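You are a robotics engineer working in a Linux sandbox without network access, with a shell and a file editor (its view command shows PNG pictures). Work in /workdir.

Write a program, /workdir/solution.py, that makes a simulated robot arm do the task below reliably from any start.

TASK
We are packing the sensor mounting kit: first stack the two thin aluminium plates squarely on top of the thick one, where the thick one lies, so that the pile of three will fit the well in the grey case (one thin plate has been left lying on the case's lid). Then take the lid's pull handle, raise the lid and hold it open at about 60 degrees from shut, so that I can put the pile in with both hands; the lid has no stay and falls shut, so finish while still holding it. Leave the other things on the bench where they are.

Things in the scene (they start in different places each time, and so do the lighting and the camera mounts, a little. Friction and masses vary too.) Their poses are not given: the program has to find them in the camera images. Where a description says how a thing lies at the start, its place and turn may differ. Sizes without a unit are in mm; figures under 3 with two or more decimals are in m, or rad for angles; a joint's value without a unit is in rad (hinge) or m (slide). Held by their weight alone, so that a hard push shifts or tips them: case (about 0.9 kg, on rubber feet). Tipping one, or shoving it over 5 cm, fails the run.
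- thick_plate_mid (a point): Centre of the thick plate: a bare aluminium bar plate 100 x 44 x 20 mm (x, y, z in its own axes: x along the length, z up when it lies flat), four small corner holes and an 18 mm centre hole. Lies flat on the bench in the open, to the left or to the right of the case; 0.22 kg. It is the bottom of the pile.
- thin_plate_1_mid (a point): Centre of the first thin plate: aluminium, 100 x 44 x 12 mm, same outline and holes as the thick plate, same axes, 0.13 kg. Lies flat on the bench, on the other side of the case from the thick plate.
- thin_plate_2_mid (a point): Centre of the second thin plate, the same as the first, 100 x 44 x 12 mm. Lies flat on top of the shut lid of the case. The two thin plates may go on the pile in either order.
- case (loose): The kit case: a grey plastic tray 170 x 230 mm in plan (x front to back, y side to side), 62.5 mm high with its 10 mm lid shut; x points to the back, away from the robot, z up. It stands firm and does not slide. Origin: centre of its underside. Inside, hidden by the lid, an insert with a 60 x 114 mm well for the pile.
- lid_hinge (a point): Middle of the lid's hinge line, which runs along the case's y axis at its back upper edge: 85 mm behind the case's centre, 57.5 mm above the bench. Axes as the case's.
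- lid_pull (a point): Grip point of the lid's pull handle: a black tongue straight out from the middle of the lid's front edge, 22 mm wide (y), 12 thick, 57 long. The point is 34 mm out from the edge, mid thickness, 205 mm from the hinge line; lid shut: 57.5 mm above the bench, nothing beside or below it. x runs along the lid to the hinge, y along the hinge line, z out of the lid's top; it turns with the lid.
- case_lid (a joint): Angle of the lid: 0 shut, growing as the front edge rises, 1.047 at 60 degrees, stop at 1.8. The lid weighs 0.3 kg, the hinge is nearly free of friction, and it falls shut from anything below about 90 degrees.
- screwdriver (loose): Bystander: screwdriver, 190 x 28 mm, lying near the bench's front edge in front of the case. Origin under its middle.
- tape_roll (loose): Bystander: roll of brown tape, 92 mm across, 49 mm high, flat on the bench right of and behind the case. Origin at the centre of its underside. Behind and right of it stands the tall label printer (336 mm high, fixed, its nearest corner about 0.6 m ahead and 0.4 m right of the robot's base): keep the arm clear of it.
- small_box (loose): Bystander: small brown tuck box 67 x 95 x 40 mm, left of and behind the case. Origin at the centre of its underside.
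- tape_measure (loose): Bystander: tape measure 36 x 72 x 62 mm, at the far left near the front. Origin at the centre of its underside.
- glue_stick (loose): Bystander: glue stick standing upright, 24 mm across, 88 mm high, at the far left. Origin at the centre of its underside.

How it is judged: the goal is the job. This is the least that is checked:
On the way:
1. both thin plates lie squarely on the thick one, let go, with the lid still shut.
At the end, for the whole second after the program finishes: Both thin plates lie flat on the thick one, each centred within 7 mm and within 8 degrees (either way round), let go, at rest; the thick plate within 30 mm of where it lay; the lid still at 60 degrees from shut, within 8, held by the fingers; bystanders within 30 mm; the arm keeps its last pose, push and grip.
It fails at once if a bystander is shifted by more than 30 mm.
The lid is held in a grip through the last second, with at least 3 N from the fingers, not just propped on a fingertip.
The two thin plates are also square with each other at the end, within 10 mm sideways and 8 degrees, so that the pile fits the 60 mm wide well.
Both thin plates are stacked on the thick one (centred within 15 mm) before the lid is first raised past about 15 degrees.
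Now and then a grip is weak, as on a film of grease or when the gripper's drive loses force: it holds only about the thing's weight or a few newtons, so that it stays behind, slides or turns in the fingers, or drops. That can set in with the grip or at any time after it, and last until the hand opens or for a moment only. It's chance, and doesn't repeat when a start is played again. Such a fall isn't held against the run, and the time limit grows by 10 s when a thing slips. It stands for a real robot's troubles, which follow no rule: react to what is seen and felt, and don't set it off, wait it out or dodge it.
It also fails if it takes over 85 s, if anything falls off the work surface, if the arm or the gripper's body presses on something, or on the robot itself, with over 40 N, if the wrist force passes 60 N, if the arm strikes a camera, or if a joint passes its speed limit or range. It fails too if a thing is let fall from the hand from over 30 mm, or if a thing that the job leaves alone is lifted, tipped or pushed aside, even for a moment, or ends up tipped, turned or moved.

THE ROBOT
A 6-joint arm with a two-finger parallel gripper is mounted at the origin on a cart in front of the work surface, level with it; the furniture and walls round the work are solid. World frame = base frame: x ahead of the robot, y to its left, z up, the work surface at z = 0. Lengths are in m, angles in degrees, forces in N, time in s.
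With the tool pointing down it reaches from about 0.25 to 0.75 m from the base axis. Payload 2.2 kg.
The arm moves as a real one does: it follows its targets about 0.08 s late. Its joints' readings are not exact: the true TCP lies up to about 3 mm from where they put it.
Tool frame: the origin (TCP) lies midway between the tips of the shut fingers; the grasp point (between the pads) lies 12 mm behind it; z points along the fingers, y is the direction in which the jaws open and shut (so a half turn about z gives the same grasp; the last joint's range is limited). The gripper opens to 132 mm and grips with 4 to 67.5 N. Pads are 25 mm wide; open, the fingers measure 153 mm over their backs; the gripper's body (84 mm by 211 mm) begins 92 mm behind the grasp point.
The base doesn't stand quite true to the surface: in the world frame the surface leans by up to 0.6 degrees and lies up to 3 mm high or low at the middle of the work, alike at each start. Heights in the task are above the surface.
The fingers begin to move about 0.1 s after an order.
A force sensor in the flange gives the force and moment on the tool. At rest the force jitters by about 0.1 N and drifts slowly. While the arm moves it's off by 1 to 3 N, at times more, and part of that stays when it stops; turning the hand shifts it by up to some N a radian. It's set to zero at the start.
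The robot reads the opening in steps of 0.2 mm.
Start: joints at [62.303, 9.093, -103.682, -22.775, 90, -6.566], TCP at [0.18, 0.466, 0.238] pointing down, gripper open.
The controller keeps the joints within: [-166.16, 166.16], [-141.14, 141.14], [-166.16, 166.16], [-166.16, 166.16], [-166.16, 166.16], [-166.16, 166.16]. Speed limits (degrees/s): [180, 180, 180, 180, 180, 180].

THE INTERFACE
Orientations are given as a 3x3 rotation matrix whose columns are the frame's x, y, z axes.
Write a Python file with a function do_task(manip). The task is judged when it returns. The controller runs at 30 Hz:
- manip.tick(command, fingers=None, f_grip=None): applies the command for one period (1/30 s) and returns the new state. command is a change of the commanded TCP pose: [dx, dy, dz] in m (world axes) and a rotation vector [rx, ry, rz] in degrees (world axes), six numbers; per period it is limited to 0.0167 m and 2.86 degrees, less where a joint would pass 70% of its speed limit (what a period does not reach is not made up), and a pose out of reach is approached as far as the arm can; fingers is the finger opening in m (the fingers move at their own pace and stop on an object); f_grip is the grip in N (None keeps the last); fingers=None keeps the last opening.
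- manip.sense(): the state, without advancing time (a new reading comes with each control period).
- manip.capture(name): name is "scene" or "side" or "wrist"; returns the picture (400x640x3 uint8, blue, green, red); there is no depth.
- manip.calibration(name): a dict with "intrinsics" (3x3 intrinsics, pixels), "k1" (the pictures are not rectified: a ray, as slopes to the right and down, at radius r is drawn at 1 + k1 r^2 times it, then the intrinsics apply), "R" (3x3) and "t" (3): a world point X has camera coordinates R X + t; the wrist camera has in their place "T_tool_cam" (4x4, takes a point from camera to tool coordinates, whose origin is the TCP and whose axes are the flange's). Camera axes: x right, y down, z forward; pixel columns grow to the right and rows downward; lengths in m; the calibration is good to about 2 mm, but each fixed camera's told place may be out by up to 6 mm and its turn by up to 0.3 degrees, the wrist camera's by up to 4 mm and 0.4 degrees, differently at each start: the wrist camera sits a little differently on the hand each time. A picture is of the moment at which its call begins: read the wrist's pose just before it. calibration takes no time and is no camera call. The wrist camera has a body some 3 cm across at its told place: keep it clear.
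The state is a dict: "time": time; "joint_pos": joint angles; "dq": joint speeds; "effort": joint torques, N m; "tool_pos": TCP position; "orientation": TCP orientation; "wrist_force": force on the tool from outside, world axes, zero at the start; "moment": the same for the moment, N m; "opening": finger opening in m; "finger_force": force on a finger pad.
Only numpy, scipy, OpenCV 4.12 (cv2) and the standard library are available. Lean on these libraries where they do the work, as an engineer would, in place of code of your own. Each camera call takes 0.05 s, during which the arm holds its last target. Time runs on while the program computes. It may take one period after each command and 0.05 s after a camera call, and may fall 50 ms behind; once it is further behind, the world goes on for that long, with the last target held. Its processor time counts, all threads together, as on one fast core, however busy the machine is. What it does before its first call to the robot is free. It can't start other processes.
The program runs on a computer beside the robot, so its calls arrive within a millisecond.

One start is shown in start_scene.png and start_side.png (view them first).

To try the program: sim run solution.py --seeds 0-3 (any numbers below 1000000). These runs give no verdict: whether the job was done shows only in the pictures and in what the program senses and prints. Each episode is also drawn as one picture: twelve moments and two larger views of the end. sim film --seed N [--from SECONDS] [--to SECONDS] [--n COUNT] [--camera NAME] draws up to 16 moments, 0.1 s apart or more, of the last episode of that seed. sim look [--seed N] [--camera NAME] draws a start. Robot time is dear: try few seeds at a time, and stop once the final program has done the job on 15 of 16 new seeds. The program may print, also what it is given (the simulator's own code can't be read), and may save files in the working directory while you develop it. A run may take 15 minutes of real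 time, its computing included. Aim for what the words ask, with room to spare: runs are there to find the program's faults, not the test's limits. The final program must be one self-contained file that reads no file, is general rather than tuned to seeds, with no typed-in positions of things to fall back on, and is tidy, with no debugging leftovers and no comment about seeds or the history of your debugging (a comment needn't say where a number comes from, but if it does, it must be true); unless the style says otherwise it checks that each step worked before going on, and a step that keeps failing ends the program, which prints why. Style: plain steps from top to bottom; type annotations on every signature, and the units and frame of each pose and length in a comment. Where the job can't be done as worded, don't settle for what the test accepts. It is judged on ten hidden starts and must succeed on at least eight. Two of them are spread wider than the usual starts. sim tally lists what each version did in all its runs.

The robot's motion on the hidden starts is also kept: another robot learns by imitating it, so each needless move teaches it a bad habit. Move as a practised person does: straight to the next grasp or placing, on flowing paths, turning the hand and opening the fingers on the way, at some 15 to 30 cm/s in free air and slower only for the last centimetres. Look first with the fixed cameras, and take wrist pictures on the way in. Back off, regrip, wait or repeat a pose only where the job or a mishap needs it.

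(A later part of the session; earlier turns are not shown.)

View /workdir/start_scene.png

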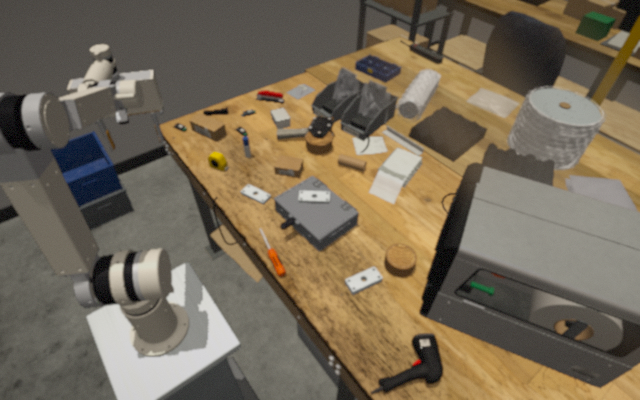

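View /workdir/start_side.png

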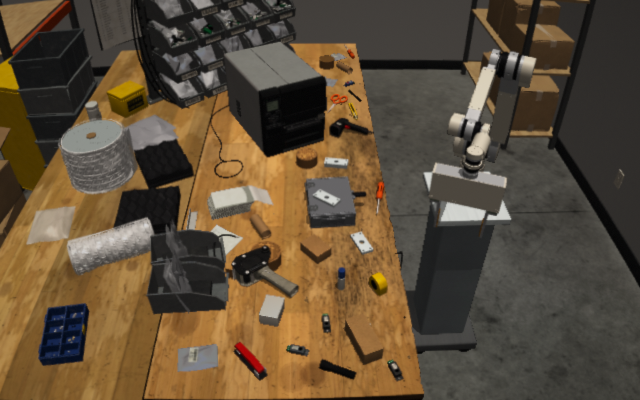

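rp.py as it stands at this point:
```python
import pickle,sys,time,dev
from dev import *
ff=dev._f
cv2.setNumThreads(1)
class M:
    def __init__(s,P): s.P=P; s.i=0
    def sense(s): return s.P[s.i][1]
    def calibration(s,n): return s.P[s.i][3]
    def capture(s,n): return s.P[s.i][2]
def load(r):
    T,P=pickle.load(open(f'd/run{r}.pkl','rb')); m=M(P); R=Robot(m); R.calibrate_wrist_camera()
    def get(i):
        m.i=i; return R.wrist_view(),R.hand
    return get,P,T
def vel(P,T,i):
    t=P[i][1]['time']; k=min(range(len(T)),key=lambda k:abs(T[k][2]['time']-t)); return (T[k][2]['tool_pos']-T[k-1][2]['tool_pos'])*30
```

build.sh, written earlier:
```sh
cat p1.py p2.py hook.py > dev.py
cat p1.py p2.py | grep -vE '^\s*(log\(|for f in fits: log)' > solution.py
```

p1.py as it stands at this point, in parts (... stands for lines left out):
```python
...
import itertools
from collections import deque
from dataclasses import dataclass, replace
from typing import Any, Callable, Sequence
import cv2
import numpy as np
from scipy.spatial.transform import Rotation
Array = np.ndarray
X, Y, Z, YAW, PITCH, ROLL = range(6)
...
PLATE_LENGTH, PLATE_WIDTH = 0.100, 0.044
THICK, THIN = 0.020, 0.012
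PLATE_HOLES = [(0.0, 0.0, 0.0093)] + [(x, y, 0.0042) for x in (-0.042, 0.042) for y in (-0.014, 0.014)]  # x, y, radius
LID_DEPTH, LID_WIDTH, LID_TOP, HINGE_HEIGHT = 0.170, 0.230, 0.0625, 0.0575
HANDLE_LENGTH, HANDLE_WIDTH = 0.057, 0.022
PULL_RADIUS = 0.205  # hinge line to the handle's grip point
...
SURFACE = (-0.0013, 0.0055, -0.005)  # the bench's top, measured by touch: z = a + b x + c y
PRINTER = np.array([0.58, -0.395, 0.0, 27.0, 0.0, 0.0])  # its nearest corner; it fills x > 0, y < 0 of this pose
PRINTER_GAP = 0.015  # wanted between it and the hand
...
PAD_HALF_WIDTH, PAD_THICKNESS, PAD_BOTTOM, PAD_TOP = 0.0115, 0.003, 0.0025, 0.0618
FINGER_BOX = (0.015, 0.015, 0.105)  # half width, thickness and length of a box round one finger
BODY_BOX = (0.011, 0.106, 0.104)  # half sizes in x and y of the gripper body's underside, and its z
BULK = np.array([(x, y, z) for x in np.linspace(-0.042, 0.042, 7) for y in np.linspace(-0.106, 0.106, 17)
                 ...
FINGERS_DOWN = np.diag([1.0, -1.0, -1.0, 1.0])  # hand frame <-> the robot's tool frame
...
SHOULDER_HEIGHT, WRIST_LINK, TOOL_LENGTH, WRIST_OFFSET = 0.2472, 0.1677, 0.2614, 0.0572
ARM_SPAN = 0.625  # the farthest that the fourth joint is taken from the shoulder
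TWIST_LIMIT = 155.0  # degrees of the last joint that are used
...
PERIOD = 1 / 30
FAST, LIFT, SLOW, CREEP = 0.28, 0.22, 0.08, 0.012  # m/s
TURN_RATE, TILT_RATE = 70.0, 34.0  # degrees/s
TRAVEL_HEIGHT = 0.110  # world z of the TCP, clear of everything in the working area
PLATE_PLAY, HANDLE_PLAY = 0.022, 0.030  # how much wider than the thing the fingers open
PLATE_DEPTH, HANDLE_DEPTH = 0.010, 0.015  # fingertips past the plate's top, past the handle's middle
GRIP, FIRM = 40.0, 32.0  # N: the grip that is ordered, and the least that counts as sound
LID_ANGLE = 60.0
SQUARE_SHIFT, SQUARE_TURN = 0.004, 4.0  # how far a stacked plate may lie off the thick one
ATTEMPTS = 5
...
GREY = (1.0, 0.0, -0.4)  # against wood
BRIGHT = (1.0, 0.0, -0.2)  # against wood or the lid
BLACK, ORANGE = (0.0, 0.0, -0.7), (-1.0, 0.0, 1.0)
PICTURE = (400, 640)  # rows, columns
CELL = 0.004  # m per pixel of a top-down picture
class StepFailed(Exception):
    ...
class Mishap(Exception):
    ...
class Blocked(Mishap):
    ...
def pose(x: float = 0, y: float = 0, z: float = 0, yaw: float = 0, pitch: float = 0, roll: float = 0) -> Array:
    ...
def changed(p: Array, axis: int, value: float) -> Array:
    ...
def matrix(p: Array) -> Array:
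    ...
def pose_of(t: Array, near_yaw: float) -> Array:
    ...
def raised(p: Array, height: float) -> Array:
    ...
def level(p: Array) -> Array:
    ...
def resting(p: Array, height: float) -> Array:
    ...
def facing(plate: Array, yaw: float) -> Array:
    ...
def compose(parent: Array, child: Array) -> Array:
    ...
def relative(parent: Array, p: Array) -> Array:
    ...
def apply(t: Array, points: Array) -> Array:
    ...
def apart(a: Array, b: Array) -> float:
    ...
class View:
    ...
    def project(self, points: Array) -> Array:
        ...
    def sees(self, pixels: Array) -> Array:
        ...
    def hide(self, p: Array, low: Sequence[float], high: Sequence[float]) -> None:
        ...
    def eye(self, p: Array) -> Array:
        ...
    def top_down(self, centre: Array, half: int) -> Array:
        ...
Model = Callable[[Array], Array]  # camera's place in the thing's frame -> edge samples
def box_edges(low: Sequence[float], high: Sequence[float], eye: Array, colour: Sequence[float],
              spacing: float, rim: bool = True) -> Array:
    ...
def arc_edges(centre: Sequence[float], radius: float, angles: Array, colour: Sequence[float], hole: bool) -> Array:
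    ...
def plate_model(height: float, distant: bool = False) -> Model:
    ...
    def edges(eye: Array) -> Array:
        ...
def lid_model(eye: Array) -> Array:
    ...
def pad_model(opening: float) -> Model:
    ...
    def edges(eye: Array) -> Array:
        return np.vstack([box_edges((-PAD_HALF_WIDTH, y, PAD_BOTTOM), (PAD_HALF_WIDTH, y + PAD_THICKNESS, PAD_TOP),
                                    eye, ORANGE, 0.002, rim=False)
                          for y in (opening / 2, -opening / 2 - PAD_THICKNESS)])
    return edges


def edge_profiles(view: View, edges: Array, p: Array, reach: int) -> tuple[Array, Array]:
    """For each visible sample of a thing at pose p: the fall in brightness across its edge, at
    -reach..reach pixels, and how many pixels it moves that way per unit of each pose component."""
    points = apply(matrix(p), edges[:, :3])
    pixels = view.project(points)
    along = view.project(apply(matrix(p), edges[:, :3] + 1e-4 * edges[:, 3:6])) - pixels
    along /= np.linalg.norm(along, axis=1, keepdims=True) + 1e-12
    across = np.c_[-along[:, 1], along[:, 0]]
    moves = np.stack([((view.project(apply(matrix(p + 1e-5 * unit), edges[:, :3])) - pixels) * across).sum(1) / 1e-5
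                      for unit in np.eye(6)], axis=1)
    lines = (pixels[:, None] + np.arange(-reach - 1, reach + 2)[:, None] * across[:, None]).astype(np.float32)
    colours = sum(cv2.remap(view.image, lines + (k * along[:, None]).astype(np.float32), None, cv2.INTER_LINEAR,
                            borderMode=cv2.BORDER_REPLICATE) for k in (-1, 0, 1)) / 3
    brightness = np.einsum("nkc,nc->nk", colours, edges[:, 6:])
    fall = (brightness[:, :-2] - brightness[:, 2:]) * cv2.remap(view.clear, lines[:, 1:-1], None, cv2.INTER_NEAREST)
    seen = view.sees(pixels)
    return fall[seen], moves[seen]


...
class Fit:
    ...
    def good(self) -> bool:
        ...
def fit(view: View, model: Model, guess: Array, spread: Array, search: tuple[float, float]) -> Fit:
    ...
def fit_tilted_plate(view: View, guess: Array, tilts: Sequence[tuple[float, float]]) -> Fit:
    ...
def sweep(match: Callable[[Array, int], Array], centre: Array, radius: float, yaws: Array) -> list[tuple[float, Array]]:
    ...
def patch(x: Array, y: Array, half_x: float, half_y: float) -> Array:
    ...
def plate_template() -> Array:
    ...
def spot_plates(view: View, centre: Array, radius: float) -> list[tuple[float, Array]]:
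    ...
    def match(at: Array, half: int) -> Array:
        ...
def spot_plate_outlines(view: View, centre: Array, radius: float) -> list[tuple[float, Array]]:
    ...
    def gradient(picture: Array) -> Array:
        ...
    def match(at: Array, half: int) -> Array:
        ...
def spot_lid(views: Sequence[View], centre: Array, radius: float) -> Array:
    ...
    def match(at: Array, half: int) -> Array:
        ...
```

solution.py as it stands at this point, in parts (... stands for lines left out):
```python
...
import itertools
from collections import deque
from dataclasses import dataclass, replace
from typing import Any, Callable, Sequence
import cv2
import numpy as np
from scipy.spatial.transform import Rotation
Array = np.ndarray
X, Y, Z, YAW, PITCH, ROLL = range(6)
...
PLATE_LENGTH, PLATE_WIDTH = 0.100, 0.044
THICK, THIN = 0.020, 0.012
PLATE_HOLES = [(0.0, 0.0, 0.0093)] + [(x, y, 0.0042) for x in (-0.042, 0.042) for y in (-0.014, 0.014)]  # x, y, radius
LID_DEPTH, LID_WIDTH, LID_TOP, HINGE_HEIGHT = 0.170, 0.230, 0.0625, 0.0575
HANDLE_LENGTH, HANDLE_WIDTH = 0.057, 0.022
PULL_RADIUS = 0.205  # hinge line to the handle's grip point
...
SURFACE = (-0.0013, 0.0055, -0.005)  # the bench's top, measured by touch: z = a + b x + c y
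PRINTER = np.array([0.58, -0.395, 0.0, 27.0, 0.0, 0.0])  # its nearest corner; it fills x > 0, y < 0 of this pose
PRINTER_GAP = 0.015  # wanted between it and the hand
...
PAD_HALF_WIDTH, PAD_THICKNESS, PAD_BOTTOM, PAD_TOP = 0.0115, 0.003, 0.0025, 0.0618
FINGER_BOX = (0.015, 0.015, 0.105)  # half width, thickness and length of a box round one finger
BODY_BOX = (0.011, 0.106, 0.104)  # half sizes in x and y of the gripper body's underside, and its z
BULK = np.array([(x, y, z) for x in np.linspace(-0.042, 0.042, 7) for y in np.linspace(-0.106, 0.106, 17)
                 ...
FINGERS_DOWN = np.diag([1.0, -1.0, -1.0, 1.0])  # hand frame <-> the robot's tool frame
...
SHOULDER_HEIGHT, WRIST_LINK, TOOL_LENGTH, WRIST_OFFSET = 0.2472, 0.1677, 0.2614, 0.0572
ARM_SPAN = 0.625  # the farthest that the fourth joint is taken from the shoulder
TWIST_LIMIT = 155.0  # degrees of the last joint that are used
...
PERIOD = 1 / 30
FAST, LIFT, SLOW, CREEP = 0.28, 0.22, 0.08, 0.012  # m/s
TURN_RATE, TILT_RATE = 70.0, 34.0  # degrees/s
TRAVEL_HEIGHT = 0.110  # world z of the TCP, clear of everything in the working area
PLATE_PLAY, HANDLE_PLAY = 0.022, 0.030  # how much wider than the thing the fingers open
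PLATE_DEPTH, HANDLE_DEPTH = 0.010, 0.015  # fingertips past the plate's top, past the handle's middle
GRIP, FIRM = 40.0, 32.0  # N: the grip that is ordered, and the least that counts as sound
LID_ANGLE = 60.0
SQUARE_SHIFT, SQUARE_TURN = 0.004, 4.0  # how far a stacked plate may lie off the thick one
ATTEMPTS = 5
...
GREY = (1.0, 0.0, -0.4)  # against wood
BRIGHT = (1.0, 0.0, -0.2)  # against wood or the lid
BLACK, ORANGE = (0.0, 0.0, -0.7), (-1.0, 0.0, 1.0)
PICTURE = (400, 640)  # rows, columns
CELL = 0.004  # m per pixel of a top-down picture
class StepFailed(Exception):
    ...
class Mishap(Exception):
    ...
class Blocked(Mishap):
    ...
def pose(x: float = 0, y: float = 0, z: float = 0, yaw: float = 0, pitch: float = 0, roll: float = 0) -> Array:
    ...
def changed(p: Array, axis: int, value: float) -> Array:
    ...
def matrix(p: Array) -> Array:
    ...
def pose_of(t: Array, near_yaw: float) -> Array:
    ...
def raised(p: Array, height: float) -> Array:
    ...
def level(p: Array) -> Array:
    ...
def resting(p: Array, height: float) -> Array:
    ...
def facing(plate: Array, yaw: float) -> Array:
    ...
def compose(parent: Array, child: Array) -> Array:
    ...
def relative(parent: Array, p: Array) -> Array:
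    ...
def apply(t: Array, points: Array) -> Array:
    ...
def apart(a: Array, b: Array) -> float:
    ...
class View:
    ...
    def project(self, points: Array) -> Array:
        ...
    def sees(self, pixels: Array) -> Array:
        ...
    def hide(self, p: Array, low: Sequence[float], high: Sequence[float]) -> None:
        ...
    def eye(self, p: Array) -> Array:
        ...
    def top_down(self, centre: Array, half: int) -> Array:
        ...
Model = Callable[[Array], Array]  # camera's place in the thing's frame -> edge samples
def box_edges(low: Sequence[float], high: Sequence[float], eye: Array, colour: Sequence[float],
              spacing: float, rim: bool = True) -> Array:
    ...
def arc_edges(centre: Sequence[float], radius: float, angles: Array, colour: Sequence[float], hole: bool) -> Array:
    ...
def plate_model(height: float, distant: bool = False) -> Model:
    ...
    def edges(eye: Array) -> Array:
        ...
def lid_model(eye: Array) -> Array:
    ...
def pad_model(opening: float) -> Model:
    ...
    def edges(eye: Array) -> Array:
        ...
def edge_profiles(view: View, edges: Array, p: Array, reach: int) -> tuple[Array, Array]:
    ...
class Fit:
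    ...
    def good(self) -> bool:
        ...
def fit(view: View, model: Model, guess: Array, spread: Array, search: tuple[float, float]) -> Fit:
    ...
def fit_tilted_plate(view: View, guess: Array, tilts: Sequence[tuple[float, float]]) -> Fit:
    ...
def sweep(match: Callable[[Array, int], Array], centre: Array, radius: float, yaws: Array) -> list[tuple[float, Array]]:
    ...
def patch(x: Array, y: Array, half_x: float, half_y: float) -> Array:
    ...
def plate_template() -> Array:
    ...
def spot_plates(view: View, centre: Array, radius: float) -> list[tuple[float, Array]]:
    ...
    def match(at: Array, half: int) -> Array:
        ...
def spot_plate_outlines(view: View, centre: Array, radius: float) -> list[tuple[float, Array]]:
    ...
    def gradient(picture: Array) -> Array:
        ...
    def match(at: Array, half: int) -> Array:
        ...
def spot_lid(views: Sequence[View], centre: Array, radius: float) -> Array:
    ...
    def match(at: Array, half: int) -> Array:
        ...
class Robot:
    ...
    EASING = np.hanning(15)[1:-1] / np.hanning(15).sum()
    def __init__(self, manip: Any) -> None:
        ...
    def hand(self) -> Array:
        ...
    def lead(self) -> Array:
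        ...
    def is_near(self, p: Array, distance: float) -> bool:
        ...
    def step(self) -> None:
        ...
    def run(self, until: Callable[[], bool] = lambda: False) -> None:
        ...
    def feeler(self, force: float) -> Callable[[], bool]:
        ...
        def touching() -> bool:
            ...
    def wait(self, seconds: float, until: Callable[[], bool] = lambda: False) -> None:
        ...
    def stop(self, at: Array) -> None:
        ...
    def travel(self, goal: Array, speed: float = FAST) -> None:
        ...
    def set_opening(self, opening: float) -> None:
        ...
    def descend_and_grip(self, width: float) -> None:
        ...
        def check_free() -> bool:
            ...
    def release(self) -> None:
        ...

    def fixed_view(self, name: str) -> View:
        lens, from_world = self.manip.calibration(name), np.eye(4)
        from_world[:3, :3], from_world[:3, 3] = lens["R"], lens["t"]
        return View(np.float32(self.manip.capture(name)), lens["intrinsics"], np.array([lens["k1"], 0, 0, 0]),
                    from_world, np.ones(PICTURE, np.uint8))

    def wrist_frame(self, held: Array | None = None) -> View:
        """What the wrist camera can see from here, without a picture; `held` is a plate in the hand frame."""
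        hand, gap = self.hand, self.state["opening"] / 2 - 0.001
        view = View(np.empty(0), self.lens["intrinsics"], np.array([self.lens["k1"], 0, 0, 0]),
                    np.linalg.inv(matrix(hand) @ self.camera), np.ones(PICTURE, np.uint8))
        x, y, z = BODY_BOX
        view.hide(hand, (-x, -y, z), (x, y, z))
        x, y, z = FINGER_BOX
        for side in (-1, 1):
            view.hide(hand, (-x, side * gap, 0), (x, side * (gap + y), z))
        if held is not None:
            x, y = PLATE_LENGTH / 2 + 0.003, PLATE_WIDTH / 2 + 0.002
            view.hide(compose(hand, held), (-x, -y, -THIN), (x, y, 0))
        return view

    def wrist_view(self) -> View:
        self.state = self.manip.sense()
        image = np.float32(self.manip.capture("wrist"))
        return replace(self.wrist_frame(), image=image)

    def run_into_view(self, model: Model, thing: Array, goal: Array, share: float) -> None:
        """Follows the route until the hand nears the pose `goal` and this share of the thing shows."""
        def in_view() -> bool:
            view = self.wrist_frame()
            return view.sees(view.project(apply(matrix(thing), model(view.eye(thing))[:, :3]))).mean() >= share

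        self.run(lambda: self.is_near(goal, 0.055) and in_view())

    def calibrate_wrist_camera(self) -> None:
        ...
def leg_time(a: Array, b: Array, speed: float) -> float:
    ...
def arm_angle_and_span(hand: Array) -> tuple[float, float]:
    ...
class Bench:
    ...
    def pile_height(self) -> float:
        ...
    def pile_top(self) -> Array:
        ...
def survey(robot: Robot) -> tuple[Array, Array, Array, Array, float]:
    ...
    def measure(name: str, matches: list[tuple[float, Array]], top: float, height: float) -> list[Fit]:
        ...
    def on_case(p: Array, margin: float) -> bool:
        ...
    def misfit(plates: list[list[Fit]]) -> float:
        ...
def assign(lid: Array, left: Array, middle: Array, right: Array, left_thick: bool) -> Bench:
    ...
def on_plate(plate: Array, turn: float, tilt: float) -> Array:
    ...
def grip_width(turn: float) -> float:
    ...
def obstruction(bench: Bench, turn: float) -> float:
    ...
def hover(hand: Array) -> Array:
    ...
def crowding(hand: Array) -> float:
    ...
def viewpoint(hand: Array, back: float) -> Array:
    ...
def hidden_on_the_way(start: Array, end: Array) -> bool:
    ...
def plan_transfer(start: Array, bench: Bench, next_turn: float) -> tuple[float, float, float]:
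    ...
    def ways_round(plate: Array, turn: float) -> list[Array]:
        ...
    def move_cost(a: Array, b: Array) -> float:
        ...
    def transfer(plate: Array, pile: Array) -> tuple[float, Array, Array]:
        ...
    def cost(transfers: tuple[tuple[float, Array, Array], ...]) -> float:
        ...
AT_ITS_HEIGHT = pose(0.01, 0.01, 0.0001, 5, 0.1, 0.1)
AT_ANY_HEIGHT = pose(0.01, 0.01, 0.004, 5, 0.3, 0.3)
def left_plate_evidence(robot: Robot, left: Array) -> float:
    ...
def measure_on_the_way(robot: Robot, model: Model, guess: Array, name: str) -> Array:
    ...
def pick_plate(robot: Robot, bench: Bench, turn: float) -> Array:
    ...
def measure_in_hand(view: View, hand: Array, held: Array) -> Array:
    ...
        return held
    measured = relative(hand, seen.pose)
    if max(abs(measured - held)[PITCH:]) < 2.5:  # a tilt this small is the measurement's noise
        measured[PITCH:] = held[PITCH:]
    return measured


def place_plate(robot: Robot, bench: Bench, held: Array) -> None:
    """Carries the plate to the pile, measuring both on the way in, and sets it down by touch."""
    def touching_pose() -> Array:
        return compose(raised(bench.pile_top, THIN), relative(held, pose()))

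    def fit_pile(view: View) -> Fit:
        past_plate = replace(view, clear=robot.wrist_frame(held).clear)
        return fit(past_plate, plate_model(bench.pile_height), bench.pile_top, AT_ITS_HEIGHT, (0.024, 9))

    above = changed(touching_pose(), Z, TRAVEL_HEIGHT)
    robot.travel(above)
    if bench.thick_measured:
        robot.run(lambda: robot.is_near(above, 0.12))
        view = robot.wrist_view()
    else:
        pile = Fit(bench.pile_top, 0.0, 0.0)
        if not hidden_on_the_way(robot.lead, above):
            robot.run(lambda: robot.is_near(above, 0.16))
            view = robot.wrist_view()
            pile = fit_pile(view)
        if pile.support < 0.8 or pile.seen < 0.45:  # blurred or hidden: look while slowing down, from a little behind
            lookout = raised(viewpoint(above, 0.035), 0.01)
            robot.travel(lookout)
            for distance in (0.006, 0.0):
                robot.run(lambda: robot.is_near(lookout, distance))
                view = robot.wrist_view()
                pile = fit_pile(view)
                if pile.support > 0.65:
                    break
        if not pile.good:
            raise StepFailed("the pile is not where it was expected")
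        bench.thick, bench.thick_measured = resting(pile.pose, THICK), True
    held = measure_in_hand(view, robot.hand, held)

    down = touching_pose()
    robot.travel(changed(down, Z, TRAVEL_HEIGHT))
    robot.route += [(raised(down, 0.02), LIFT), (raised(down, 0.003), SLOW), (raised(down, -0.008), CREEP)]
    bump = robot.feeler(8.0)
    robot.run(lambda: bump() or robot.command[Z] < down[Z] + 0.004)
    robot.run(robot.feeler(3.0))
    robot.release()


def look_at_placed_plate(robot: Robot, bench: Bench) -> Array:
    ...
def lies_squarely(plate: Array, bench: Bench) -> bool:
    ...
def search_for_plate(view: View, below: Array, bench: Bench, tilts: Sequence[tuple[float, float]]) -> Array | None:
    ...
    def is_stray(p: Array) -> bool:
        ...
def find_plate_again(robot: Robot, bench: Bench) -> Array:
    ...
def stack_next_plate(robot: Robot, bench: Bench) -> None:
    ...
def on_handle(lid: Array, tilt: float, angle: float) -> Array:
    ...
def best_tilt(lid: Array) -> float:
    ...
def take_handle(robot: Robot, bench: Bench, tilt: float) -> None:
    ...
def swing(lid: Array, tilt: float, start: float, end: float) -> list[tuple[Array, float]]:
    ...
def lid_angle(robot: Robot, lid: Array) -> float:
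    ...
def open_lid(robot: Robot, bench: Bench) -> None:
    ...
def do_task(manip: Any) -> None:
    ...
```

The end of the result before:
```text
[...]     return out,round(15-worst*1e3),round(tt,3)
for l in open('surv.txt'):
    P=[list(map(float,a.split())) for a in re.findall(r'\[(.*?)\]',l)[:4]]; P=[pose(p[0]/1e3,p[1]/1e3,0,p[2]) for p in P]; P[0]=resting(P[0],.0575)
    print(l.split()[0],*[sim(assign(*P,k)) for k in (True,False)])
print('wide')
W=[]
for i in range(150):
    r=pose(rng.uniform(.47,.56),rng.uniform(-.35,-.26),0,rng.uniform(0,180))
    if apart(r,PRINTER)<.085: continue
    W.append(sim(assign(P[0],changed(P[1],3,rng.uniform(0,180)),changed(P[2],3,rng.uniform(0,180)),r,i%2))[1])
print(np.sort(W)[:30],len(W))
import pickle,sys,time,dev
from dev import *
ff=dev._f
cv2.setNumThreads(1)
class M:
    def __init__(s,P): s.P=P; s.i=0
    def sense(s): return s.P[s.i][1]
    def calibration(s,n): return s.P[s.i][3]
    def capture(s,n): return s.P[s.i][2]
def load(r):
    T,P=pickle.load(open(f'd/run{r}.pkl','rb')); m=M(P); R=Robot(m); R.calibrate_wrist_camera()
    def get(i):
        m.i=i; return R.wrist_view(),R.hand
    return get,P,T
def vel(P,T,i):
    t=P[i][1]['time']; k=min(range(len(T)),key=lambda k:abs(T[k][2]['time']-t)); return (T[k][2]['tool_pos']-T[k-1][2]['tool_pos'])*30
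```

```bash
cd /workdir && sed -n 290,338p p2.py
```

```text
    return share


def hover(hand: Array) -> Array:
    """The hand pose from which to go down to this one."""
    return changed(hand, Z, max(TRAVEL_HEIGHT, hand[Z] + 0.055))


def crowding(hand: Array) -> float:
    """By how much (m) the hand comes closer to the printer than it should; 0 if it doesn't."""
    if apart(hand, PRINTER) > 0.25:
        return 0.0
    outside = apply(np.linalg.inv(matrix(PRINTER)) @ matrix(hand), BULK)[:, :2] * (-1, 1)
    gaps = np.linalg.norm(outside.clip(0), axis=1) + outside.max(1).clip(None, 0)
    return max(0.0, PRINTER_GAP - gaps.min())


def viewpoint(hand: Array, back: float) -> Array:
    """A hand pose `back` (m) behind this one, or beside it if the printer is in the way."""
    shifts = [pose(x=-back), pose(x=-0.02, y=0.07), pose(x=-0.02, y=-0.07)]
    return min((changed(compose(level(hand), shift), PITCH, hand[PITCH]) for shift in shifts), key=crowding)


def hidden_on_the_way(start: Array, end: Array) -> bool:
    """Does the hand come backwards to `end`, so that it hides the place from its own camera?"""
    return relative(level(end), start)[X] > 0.3 * apart(end, start)


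def plan_transfer(start: Array, bench: Bench, next_turn: float) -> tuple[float, float, float]:
    """The hand's yaw at the next plate, its yaw at the pile and its tilt at both: clear of the
    printer, and with the least turning over the rest of the job."""
    def ways_round(plate: Array, turn: float) -> list[Array]:
        yaws = (plate[YAW] + turn) % 180 + np.array([-360, -180, 0, 180])
        ahead = arm_angle_and_span(level(plate))[0]
        return [changed(plate, YAW, yaw) for yaw in yaws if abs(yaw - ahead) < TWIST_LIMIT]

    def move_cost(a: Array, b: Array) -> float:
        """Roughly in seconds."""
        crowded = max(crowding(a + share * (b - a)) for share in (0, 0.08, 0.2, 0.8, 0.92, 1))
        return leg_time(a, b, FAST) + 0.5 * abs(b[YAW] - a[YAW]) / TURN_RATE + 500 * crowded

    def transfer(plate: Array, pile: Array) -> tuple[float, Array, Array]:
        """Its cost, and the hand poses at both ends."""
        upright = on_plate(plate, 0, 0), on_plate(pile, 0, 0)
        tilts = (0, 8, -8, 16, -16, 24, -24) if any(map(crowding, upright)) else (0,)
        ends = [(on_plate(plate, 0, tilt), on_plate(pile, 0, tilt)) for tilt in tilts]
        options = [(move_cost(pick, place) + 0.03 * abs(pick[PITCH]), pick, place) for pick, place in ends]
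        return min(options, key=lambda option: option[0])
```

```bash
cd /workdir && python3 - <<'E'
s=open('p2.py').read()
s=s.replace('''    def wrist_frame(self, held: Array | None = None) -> View:
        """What the wrist camera can see from here, without a picture; `held` is a plate in the hand frame."""
        hand, gap = self.hand, self.state["opening"] / 2 - 0.001
''','''    def wrist_frame(self, hand: Array, held: Array | None = None) -> View:
        """What the wrist camera can see from a hand pose, without a picture; `held` is a plate in the hand frame."""
        gap = self.state["opening"] / 2 - 0.001
''')
s=s.replace("replace(self.wrist_frame(), image=image)","replace(self.wrist_frame(self.hand), image=image)")
s=s.replace('''        def in_view() -> bool:
            view = self.wrist_frame()
            return view.sees(view.project(apply(matrix(thing), model(view.eye(thing))[:, :3]))).mean() >= share

        self.run(lambda: self.is_near(goal, 0.055) and in_view())
''','''        self.run(lambda: self.is_near(goal, 0.055) and share_in_view(self.wrist_frame(self.hand), model, thing) >= share)
''')
s=s.replace("robot.wrist_frame(held).clear","robot.wrist_frame(robot.hand, held).clear")
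open('p2.py','w').write(s)
s=open('p1.py').read()
s=s.replace('''def edge_profiles(''','''def share_in_view(view: View, model: Model, p: Array) -> float:
    """The share of a thing's edge samples that the view shows when the thing is at pose p."""
    return float(view.sees(view.project(apply(matrix(p), model(view.eye(p))[:, :3]))).mean())


def edge_profiles(''',1)
open('p1.py','w').write(s)
E
sh build.sh; cat > t20.py <<'E'
from dev import *
import pickle
from rp import M
T,P=pickle.load(open('d/run35.pkl','rb')); m=M(P); R=Robot(m); R.calibrate_wrist_camera()
R.state=dict(R.state,opening=.044)
pile=pose(.5,0,.02)
for tilt in (0,8,-8,16,-16,24,-24):
    g=on_plate(pile,0,tilt); held=relative(g,pile); above=changed(g,Z,.12)
    print(tilt)
    for y in (0,.04,.07):
        print('  y',y,[round(share_in_view(R.wrist_frame(changed(compose(level(above),pose(x=x,y=y)),PITCH,tilt),held),plate_model(.02),pile),2) for x in (.1,.06,.03,0,-.02,-.035,-.05,-.065,-.08,-.1)])
E
python3 t20.py
```

```text
0
  y 0 [0.0, 0.0, 0.0, 0.35, 0.45, 0.46, 0.61, 0.68, 0.8, 0.89]
  y 0.04 [0.01, 0.16, 0.22, 0.46, 0.57, 0.69, 0.76, 0.81, 0.88, 0.89]
  y 0.07 [0.2, 0.4, 0.62, 0.8, 0.9, 1.0, 1.0, 1.0, 1.0, 0.9]
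8
  y 0 [0.0, 0.0, 0.09, 0.42, 0.53, 0.67, 0.73, 0.79, 1.0, 0.69]
  y 0.04 [0.02, 0.19, 0.31, 0.53, 0.7, 0.78, 0.82, 0.87, 1.0, 0.7]
  y 0.07 [0.28, 0.53, 0.74, 0.86, 1.0, 1.0, 1.0, 1.0, 1.0, 0.7]
-8
  y 0 [0.0, 0.0, 0.0, 0.0, 0.29, 0.36, 0.48, 0.61, 0.68, 0.89]
  y 0.04 [0.01, 0.04, 0.2, 0.28, 0.46, 0.55, 0.69, 0.76, 0.81, 0.92]
  y 0.07 [0.11, 0.26, 0.52, 0.74, 0.8, 0.88, 1.0, 1.0, 1.0, 1.0]
16
  y 0 [0.0, 0.0, 0.35, 0.48, 0.67, 0.73, 0.82, 0.91, 0.62, 0.64]
  y 0.04 [0.1, 0.2, 0.46, 0.67, 0.78, 0.83, 0.89, 0.97, 0.68, 0.63]
  y 0.07 [0.33, 0.65, 0.82, 1.0, 1.0, 1.0, 1.0, 1.0, 0.68, 0.63]
-16
  y 0 [0.0, 0.0, 0.0, 0.0, 0.09, 0.29, 0.36, 0.48, 0.52, 0.59]
  y 0.04 [0.0, 0.01, 0.17, 0.17, 0.32, 0.46, 0.55, 0.69, 0.77, 0.83]
  y 0.07 [0.05, 0.23, 0.42, 0.62, 0.74, 0.81, 0.9, 1.0, 1.0, 1.0]
24
  y 0 [0.0, 0.14, 0.44, 0.65, 0.74, 0.85, 0.96, 0.65, 0.58, 0.46]
  y 0.04 [0.17, 0.33, 0.56, 0.78, 0.84, 0.92, 1.0, 0.72, 0.63, 0.5]
  y 0.07 [0.51, 0.78, 0.93, 1.0, 1.0, 1.0, 1.0, 0.72, 0.63, 0.51]
-24
  y 0 [0.0, 0.0, 0.0, 0.0, 0.0, 0.1, 0.25, 0.3, 0.41, 0.55]
  y 0.04 [0.01, 0.0, 0.02, 0.15, 0.21, 0.31, 0.43, 0.53, 0.7, 0.78]
  y 0.07 [0.01, 0.18, 0.21, 0.49, 0.68, 0.74, 0.81, 0.91, 1.0, 1.0]
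```

```bash
cd /workdir && python3 - <<'E'
s=open('p2.py').read()
s=s.replace('''def viewpoint(hand: Array, back: float) -> Array:
    """A hand pose `back` (m) behind this one, or beside it if the printer is in the way."""
    shifts = [pose(x=-back), pose(x=-0.02, y=0.07), pose(x=-0.02, y=-0.07)]
    return min((changed(compose(level(hand), shift), PITCH, hand[PITCH]) for shift in shifts), key=crowding)
''','''def shifted(hand: Array, back: float, left: float) -> Array:
    """The hand pose moved on the level, to its own back and left (m)."""
    return changed(compose(level(hand), pose(x=-back, y=left)), PITCH, hand[PITCH])


def viewpoint(hand: Array, back: float) -> Array:
    """A hand pose `back` (m) behind this one, or beside it if the printer is in the way."""
    return min(shifted(hand, back, 0), shifted(hand, 0.02, 0.07), shifted(hand, 0.02, -0.07), key=crowding)
''')
s=s.replace('''def place_plate(robot''','''def pile_lookout(robot: Robot, bench: Bench, above: Array, held: Array) -> Array:
    """The hand pose near `above`, and least out of the way, from which the pile shows past the held plate."""
    def will_do(hand: Array) -> bool:
        pile = plate_model(bench.pile_height)
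        return not crowding(hand) and share_in_view(robot.wrist_frame(hand, held), pile, bench.pile_top) > 0.42

    hands = [shifted(raised(above, 0.01), back, left)
             for back in (0.035, 0.06, 0.085) for left in (0, 0.04, -0.04, 0.07, -0.07)]
    hands.sort(key=lambda hand: apart(robot.lead, hand) + 2 * apart(hand, above))
    lookout = next(filter(will_do, hands), None)
    return viewpoint(raised(above, 0.01), 0.085) if lookout is None else lookout


def place_plate(robot''')
s=s.replace("lookout = raised(viewpoint(above, 0.035), 0.01)\n","lookout = pile_lookout(robot, bench, above, held)\n            log(\"lookout\", relative(level(above), lookout))\n")
open('p2.py','w').write(s)
E
sh build.sh; awk 'length>120' solution.py; cat > t21.py <<'E'
from dev import *
import pickle,time,re
from rp import M
T,P=pickle.load(open('d/run35.pkl','rb')); m=M(P); R=Robot(m); R.calibrate_wrist_camera()
R.state=dict(R.state,opening=.044)
rng=np.random.default_rng(0); st=pose(.18,.466,.238,68.9)
n=0;bad=0;tm=0;W=[]
for i in range(200):
    r=pose(rng.uniform(.46,.56),rng.uniform(-.35,-.26),0,rng.uniform(0,180))
    if apart(r,PRINTER)<.085: continue
    b=assign(resting(pose(.6,0,0,rng.uniform(-10,10)),.0575),pose(.5,.3,0,rng.uniform(0,180)),pose(.52,0,0,rng.uniform(0,180)),r,False)
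    y1,y2,tl=plan_transfer(st,b,0); b.thick=facing(b.thick,y2); g=on_plate(facing(b.loose[0],y1),0,tl); held=relative(g,facing(b.loose[0],y1))
    R.stop(g); above=changed(on_plate(b.thick,0,tl),Z,.11)
    t=time.time(); lo=pile_lookout(R,b,above,held); tm=max(tm,time.time()-t)
    sh=share_in_view(R.wrist_frame(lo,held),plate_model(.02),b.pile_top)
    sw=max(crowding(a+s*(c-a)) for a,c in ((g,lo),(lo,above)) for s in np.linspace(0,1,40))
    W.append((tl,*np.round(relative(level(above),lo)[:2],3),round(sh,2),round(15-sw*1e3),round(15-1e3*crowding(above))))
from collections import Counter
print(Counter(w[:3] for w in W)); print(tm,len(W)); print([w for w in W if w[3]<.42 or w[4]<8])
E
python3 t21.py | sed 's/np.float64//g'
```

```text
        self.run(lambda: self.is_near(goal, 0.055) and share_in_view(self.wrist_frame(self.hand), model, thing) >= share)
Counter({((0.0), (-0.035), (-0.0)): 79, ((-8.0), (-0.035), (0.04)): 33, ((0.0), (-0.035), (0.04)): 28, ((24.0), (-0.035), (0.04)): 12, ((-24.0), (-0.06), (-0.04)): 5, ((-16.0), (-0.035), (0.04)): 5, ((8.0), (-0.035), (0.04)): 3, ((-24.0), (-0.035), (0.07)): 3, ((-16.0), (-0.06), (0.0)): 2, ((-8.0), (-0.06), (-0.0)): 2, ((-16.0), (-0.035), (-0.04)): 2, ((0.0), (-0.035), (-0.04)): 1, ((16.0), (-0.035), (0.04)): 1})
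0.009010076522827148 176
[((24.0), (-0.035), (0.04), 0.91, 6, 6), ((24.0), (-0.035), (0.04), 0.91, 4, 4), ((24.0), (-0.035), (0.04), 0.91, 3, 3), ((24.0), (-0.035), (0.04), 0.91, 3, 3), ((-24.0), (-0.035), (0.07), 0.74, 4, 4), ((-24.0), (-0.06), (-0.04), 0.54, 7, 7)]
```

```bash
cd /workdir && python3 - <<'E'
s=open('p2.py').read()
s=s.replace('''        self.run(lambda: self.is_near(goal, 0.055) and share_in_view(self.wrist_frame(self.hand), model, thing) >= share)
''','''        self.run(lambda: self.is_near(goal, 0.055)
                 and share_in_view(self.wrist_frame(self.hand), model, thing) >= share)
''')
s=s.replace("look while slowing down, from a little behind","look while slowing down nearby")
open('p2.py','w').write(s)
E
sh build.sh; awk 'length>120' solution.py; sim run dev.py --seeds 108,25 2>&1 | cut -c1-220 | tail -70
```

```text
seed 108: stopped at 8.48 s: the arm or the gripper's body pressed on something with over 40 N (gripper body/arm wrist3 on label_printer_c2) (8.48 s, 0.34 s of it while the program computed)
  peaks (forces smoothed over 0.04 s; joint_speed as a share of its limit): {'wrist_N': 40.69, 'joint_speed': 0.33}
  printed:
    0.49 survey [697.6 -64.8 60.4 2.0 0.0 0.0] [485.9 201.7 12.0 95.9 0.0 0.0] [618.2 -33.6 74.5 33.7 -0.0 0.0] [499.1 -330.2 20.0 51.6 -0.0 -0.0] -0.6832556721338077
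    0.49 plan 96 52 -24.0 0
    2.17 plate [485.4 197.6 12.4 96.8 0.0 -0.0] sup 0.99 seen 0.80 [-0.5 -4.1 0.0 0.9 0.0 -0.0]
    3.34 lookout [-35.0 70.0 10.0 0.0 -24.0 -0.0]
    6.06 held [421.4 -310.7 125.3 52.2 0.4 -0.1] sup 0.87 seen 0.72 [1.2 0.2 4.8 0.4 24.6 0.1]
    7.42 contact [0.7 -0.4 1.0 0.0 -0.1 -0.1]
    7.67 stacked [499.7 -338.0 36.5 52.2 0.1 -0.0] sup 0.84 seen 0.89 [0.2 -0.9 1.4 0.1 0.1 -0.0]
    7.6 s: a thin plate lies on the pile, 1.0 mm off its centre
    7.67 plan 34 52 -24.0 0
    saved 36
seed 25: ran (25.2 s, 0.43 s of it while the program computed)
  peaks (forces smoothed over 0.04 s; joint_speed as a share of its limit): {'wrist_N': 7.22, 'joint_speed': 0.45}
  printed:
    0.53 survey [637.7 -59.7 60.0 10.7 0.0 0.0] [501.0 437.7 20.0 89.0 -0.0 -0.0] [574.8 -79.1 74.5 50.5 -0.0 -0.0] [529.8 -312.4 12.0 67.0 -0.0 -0.0] 0.7479427823909317
    0.53 plan 51 89 0.0 0
    3.18 plate [581.5 -76.6 76.8 51.2 0.0 -0.0] sup 0.83 seen 0.84 [6.7 2.5 0.0 0.7 0.0 -0.0]
    5.98 lookout [-35.0 -0.0 10.0 0.0 0.0 0.0]
    6.53 held [501.1 399.8 130.1 88.3 0.0 -0.1] sup 0.79 seen 0.85 [0.6 0.0 9.3 -0.2 0.3 -0.0]
    7.80 contact [0.6 1.0 0.7 0.0 -0.2 -0.1]
    8.05 stacked [504.7 440.8 32.3 90.4 -0.0 0.0] sup 0.83 seen 1.00 [1.3 -0.9 1.0 0.0 -0.0 0.0]
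    8.0 s: a thin plate lies on the pile, 1.6 mm off its centre
    8.05 plan 67 90 24.0 0
    11.30 plate [537.7 -312.1 15.2 66.8 0.0 -0.0] sup 0.93 seen 1.00 [7.8 0.3 0.0 -0.1 0.0 -0.0]
    15.55 held [509.5 327.0 116.0 86.6 0.0 -0.1] sup 0.80 seen 0.84 [-2.0 0.1 3.8 -0.1 -24.0 0.0]
    16.75 contact [0.7 0.6 0.3 -0.0 -0.2 -0.1]
    17.00 stacked [504.6 441.1 44.0 90.4 0.0 0.0] sup 0.77 seen 1.00 [1.6 -0.8 0.7 0.0 0.0 0.0]
    16.9 s: a thin plate lies on the pile, 1.8 mm off its centre
    19.95 shut lid [643.6 -57.1 60.0 11.0 0.0 -0.0] sup 0.84 seen 0.64 [5.9 2.6 0.0 0.3 0.0 -0.0]
    23.87 open [641.7 -56.2 60.3 11.2 59.5 -0.0] sup 0.85 seen 0.49 [-1.9 1.0 0.3 0.2 59.5 -0.0]
    holding the lid at 59.1 degrees with 40 N
    saved 37
seed 25 drawn, picture: /workdir/pics/film_83_25.png
seed 108 drawn, picture: /workdir/pics/film_83_108.png
2 run
```

```bash
cd /workdir && python3 tr.py 36 6.0 8.6 3 | cut -c1-200; cat tr.py; sim film --seed 108 --from 6.5 --to 8.5 --n 6 --camera scene; sim film --seed 108 --from 6.5 --to 8.5 --n 6 --camera side
```

```text
6.12 [ 422.1 -312.8  120.5   51.7  -24.2   -0. ] err [-0.8  1.6  0.6] v 0.01 F [ 0.6 -0.1 -1.7] 43.1 40.0
6.22 [ 422.8 -313.8  120.5   51.5  -24.2    0. ] err [-5.   2.   1.2] v 0.08 F [-0.2  0.9 -1.6] 43.1 40.0
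6.33 [ 428.7 -318.1  120.    51.3  -24.1    0. ] err [-14.3   2.1   2.6] v 0.20 F [-1.   0.4 -2. ] 43.1 40.0
6.42 [ 445.3 -324.5  117.9   51.2  -24.     0.1] err [-21.    2.7   4.1] v 0.26 F [ 0.5  0.3 -1.5] 43.1 40.0
6.53 [ 468.9 -332.2  114.    51.3  -24.    -0. ] err [-18.1   1.    7.8] v 0.21 F [ 1.6 -0.4 -0.6] 43.1 40.0
6.62 [ 487.5 -337.2  104.6   51.4  -24.     0.1] err [-9.8 -0.9 13.2] v 0.19 F [1.6 0.1 0.1] 43.1 40.0
6.72 [ 495.8 -339.1   87.9   51.4  -24.     0.3] err [-3.7 -2.1 16.2] v 0.20 F [ 1.3  0.1 -1.5] 43.1 40.0
6.83 [ 498.9 -341.5   70.    51.5  -24.     0. ] err [-0.6 -4.5 15.8] v 0.16 F [ 1.8 -0.5 -0.9] 43.1 40.0
6.92 [ 498.6 -341.1   53.2   51.4  -24.     0.2] err [-1.  -4.1 10.6] v 0.10 F [ 0.7 -0.2 -2.8] 43.1 40.0
7.03 [ 498.3 -340.7   42.1   51.4  -24.     0.2] err [-1.3 -3.7  6.2] v 0.05 F [ 0.3 -0.5 -1.9] 43.1 40.0
7.12 [ 498.7 -339.8   36.3   51.5  -24.     0.2] err [-0.9 -2.8  3.7] v 0.03 F [ 0.1  0.3 -1.7] 43.1 40.0
7.22 [ 499.2 -338.5   33.4   51.6  -24.1    0.1] err [-0.3 -1.6  2.5] v 0.01 F [ 0.7 -0.2 -1.1] 43.1 40.0
7.33 [ 499.7 -337.7   32.1   51.7  -24.1    0.1] err [ 0.2 -0.8  2.4] v 0.01 F [ 0.7 -0.  -1. ] 43.1 40.0
7.42 [ 500.2 -337.3   31.3   51.7  -24.1    0. ] err [ 0.7 -0.4  2.7] v 0.01 F [-0.5  0.1  3. ] 43.1 40.0
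7.53 [ 500.6 -337.5   31.3   51.8  -24.1   -0.1] err [ 1.  -0.5 -0. ] v 0.00 F [-0.4 -1.   2.6] 43.1 40.0
7.62 [ 500.6 -337.2   31.1   51.8  -24.1   -0. ] err [ 1.  -0.3 -0.1] v 0.00 F [ 0.3 -0.6  0.3] 59.2 0.0
7.78 [ 500.  -336.5   30.6   51.7  -24.2    0.2] err [ 0.5  0.5 -1.6] v 0.02 F [ 0.4 -1.   0.5] 65.7 0.0
7.88 [ 499.3 -335.6   31.4   51.6  -24.2    0.4] err [-0.2  1.3 -7.4] v 0.09 F [ 0.7 -1.  -0.6] 66.0 0.0
7.97 [ 498.  -334.1   39.    51.5  -24.3    0.7] err [ -1.5   2.9 -15.2] v 0.18 F [ 0.3 -1.1 -0.7] 66.0 0.0
8.07 [ 496.5 -332.3   54.5   51.4  -24.3    1. ] err [ -3.1   4.5 -20.6] v 0.22 F [-1.  -0.2 -1.6] 66.0 0.0
8.18 [ 497.2 -332.8   76.4   51.3  -24.3    0.8] err [ -3.6   0.9 -18.2] v 0.19 F [0.9 0.  0.4] 66.0 0.0
8.28 [ 500.  -329.6   96.2   51.   -24.1    0.5] err [ -5.6  -8.1 -10.8] v 0.19 F [-0.5 -0.7 -0.1] 66.0 0.0
8.38 [ 507.1 -317.9  109.6   50.2  -24.     0.3] err [ -7.1 -18.2  -2.2] v 0.26 F [ 0.6 -1.9  1.2] 66.0 0.0
8.47 [ 509.8 -302.3  111.6   47.3  -23.4    0.8] err [-14.4 -28.3  -1.8] v 0.28 F [-39.5 -33.1   2.4] 66.0 0.0
import sys,pickle
from dev import *
np.set_printoptions(precision=1,suppress=True,linewidth=220)
T,P=pickle.load(open(f'd/run{sys.argv[1]}.pkl','rb')); a,b,k=float(sys.argv[2]),float(sys.argv[3]),int(sys.argv[4])
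c=P[0][1]['tool_pos'].copy(); prev=None
for i,(cm,kw,s) in enumerate(T):
    c+=cm[:3]; M=np.eye(4);M[:3,:3]=s['orientation'];M[:3,3]=s['tool_pos']; h=pose_of(M@FINGERS_DOWN,0)
    if a<=s['time']<=b and i%k==0: print(f"{s['time']:.2f}",h*[1e3,1e3,1e3,1,1,1],'err',(h[:3]-c)*1e3,f"v {np.linalg.norm(cm[:3])*30:.2f}",'F',s['wrist_force'],f"{s['opening']*1e3:.1f} {s['finger_force']:.1f}")
picture: /workdir/pics/part_2_108.png
picture: /workdir/pics/part_3_108.png
```

View /workdir/pics/part_2_108.png

View /workdir/pics/part_3_108.png

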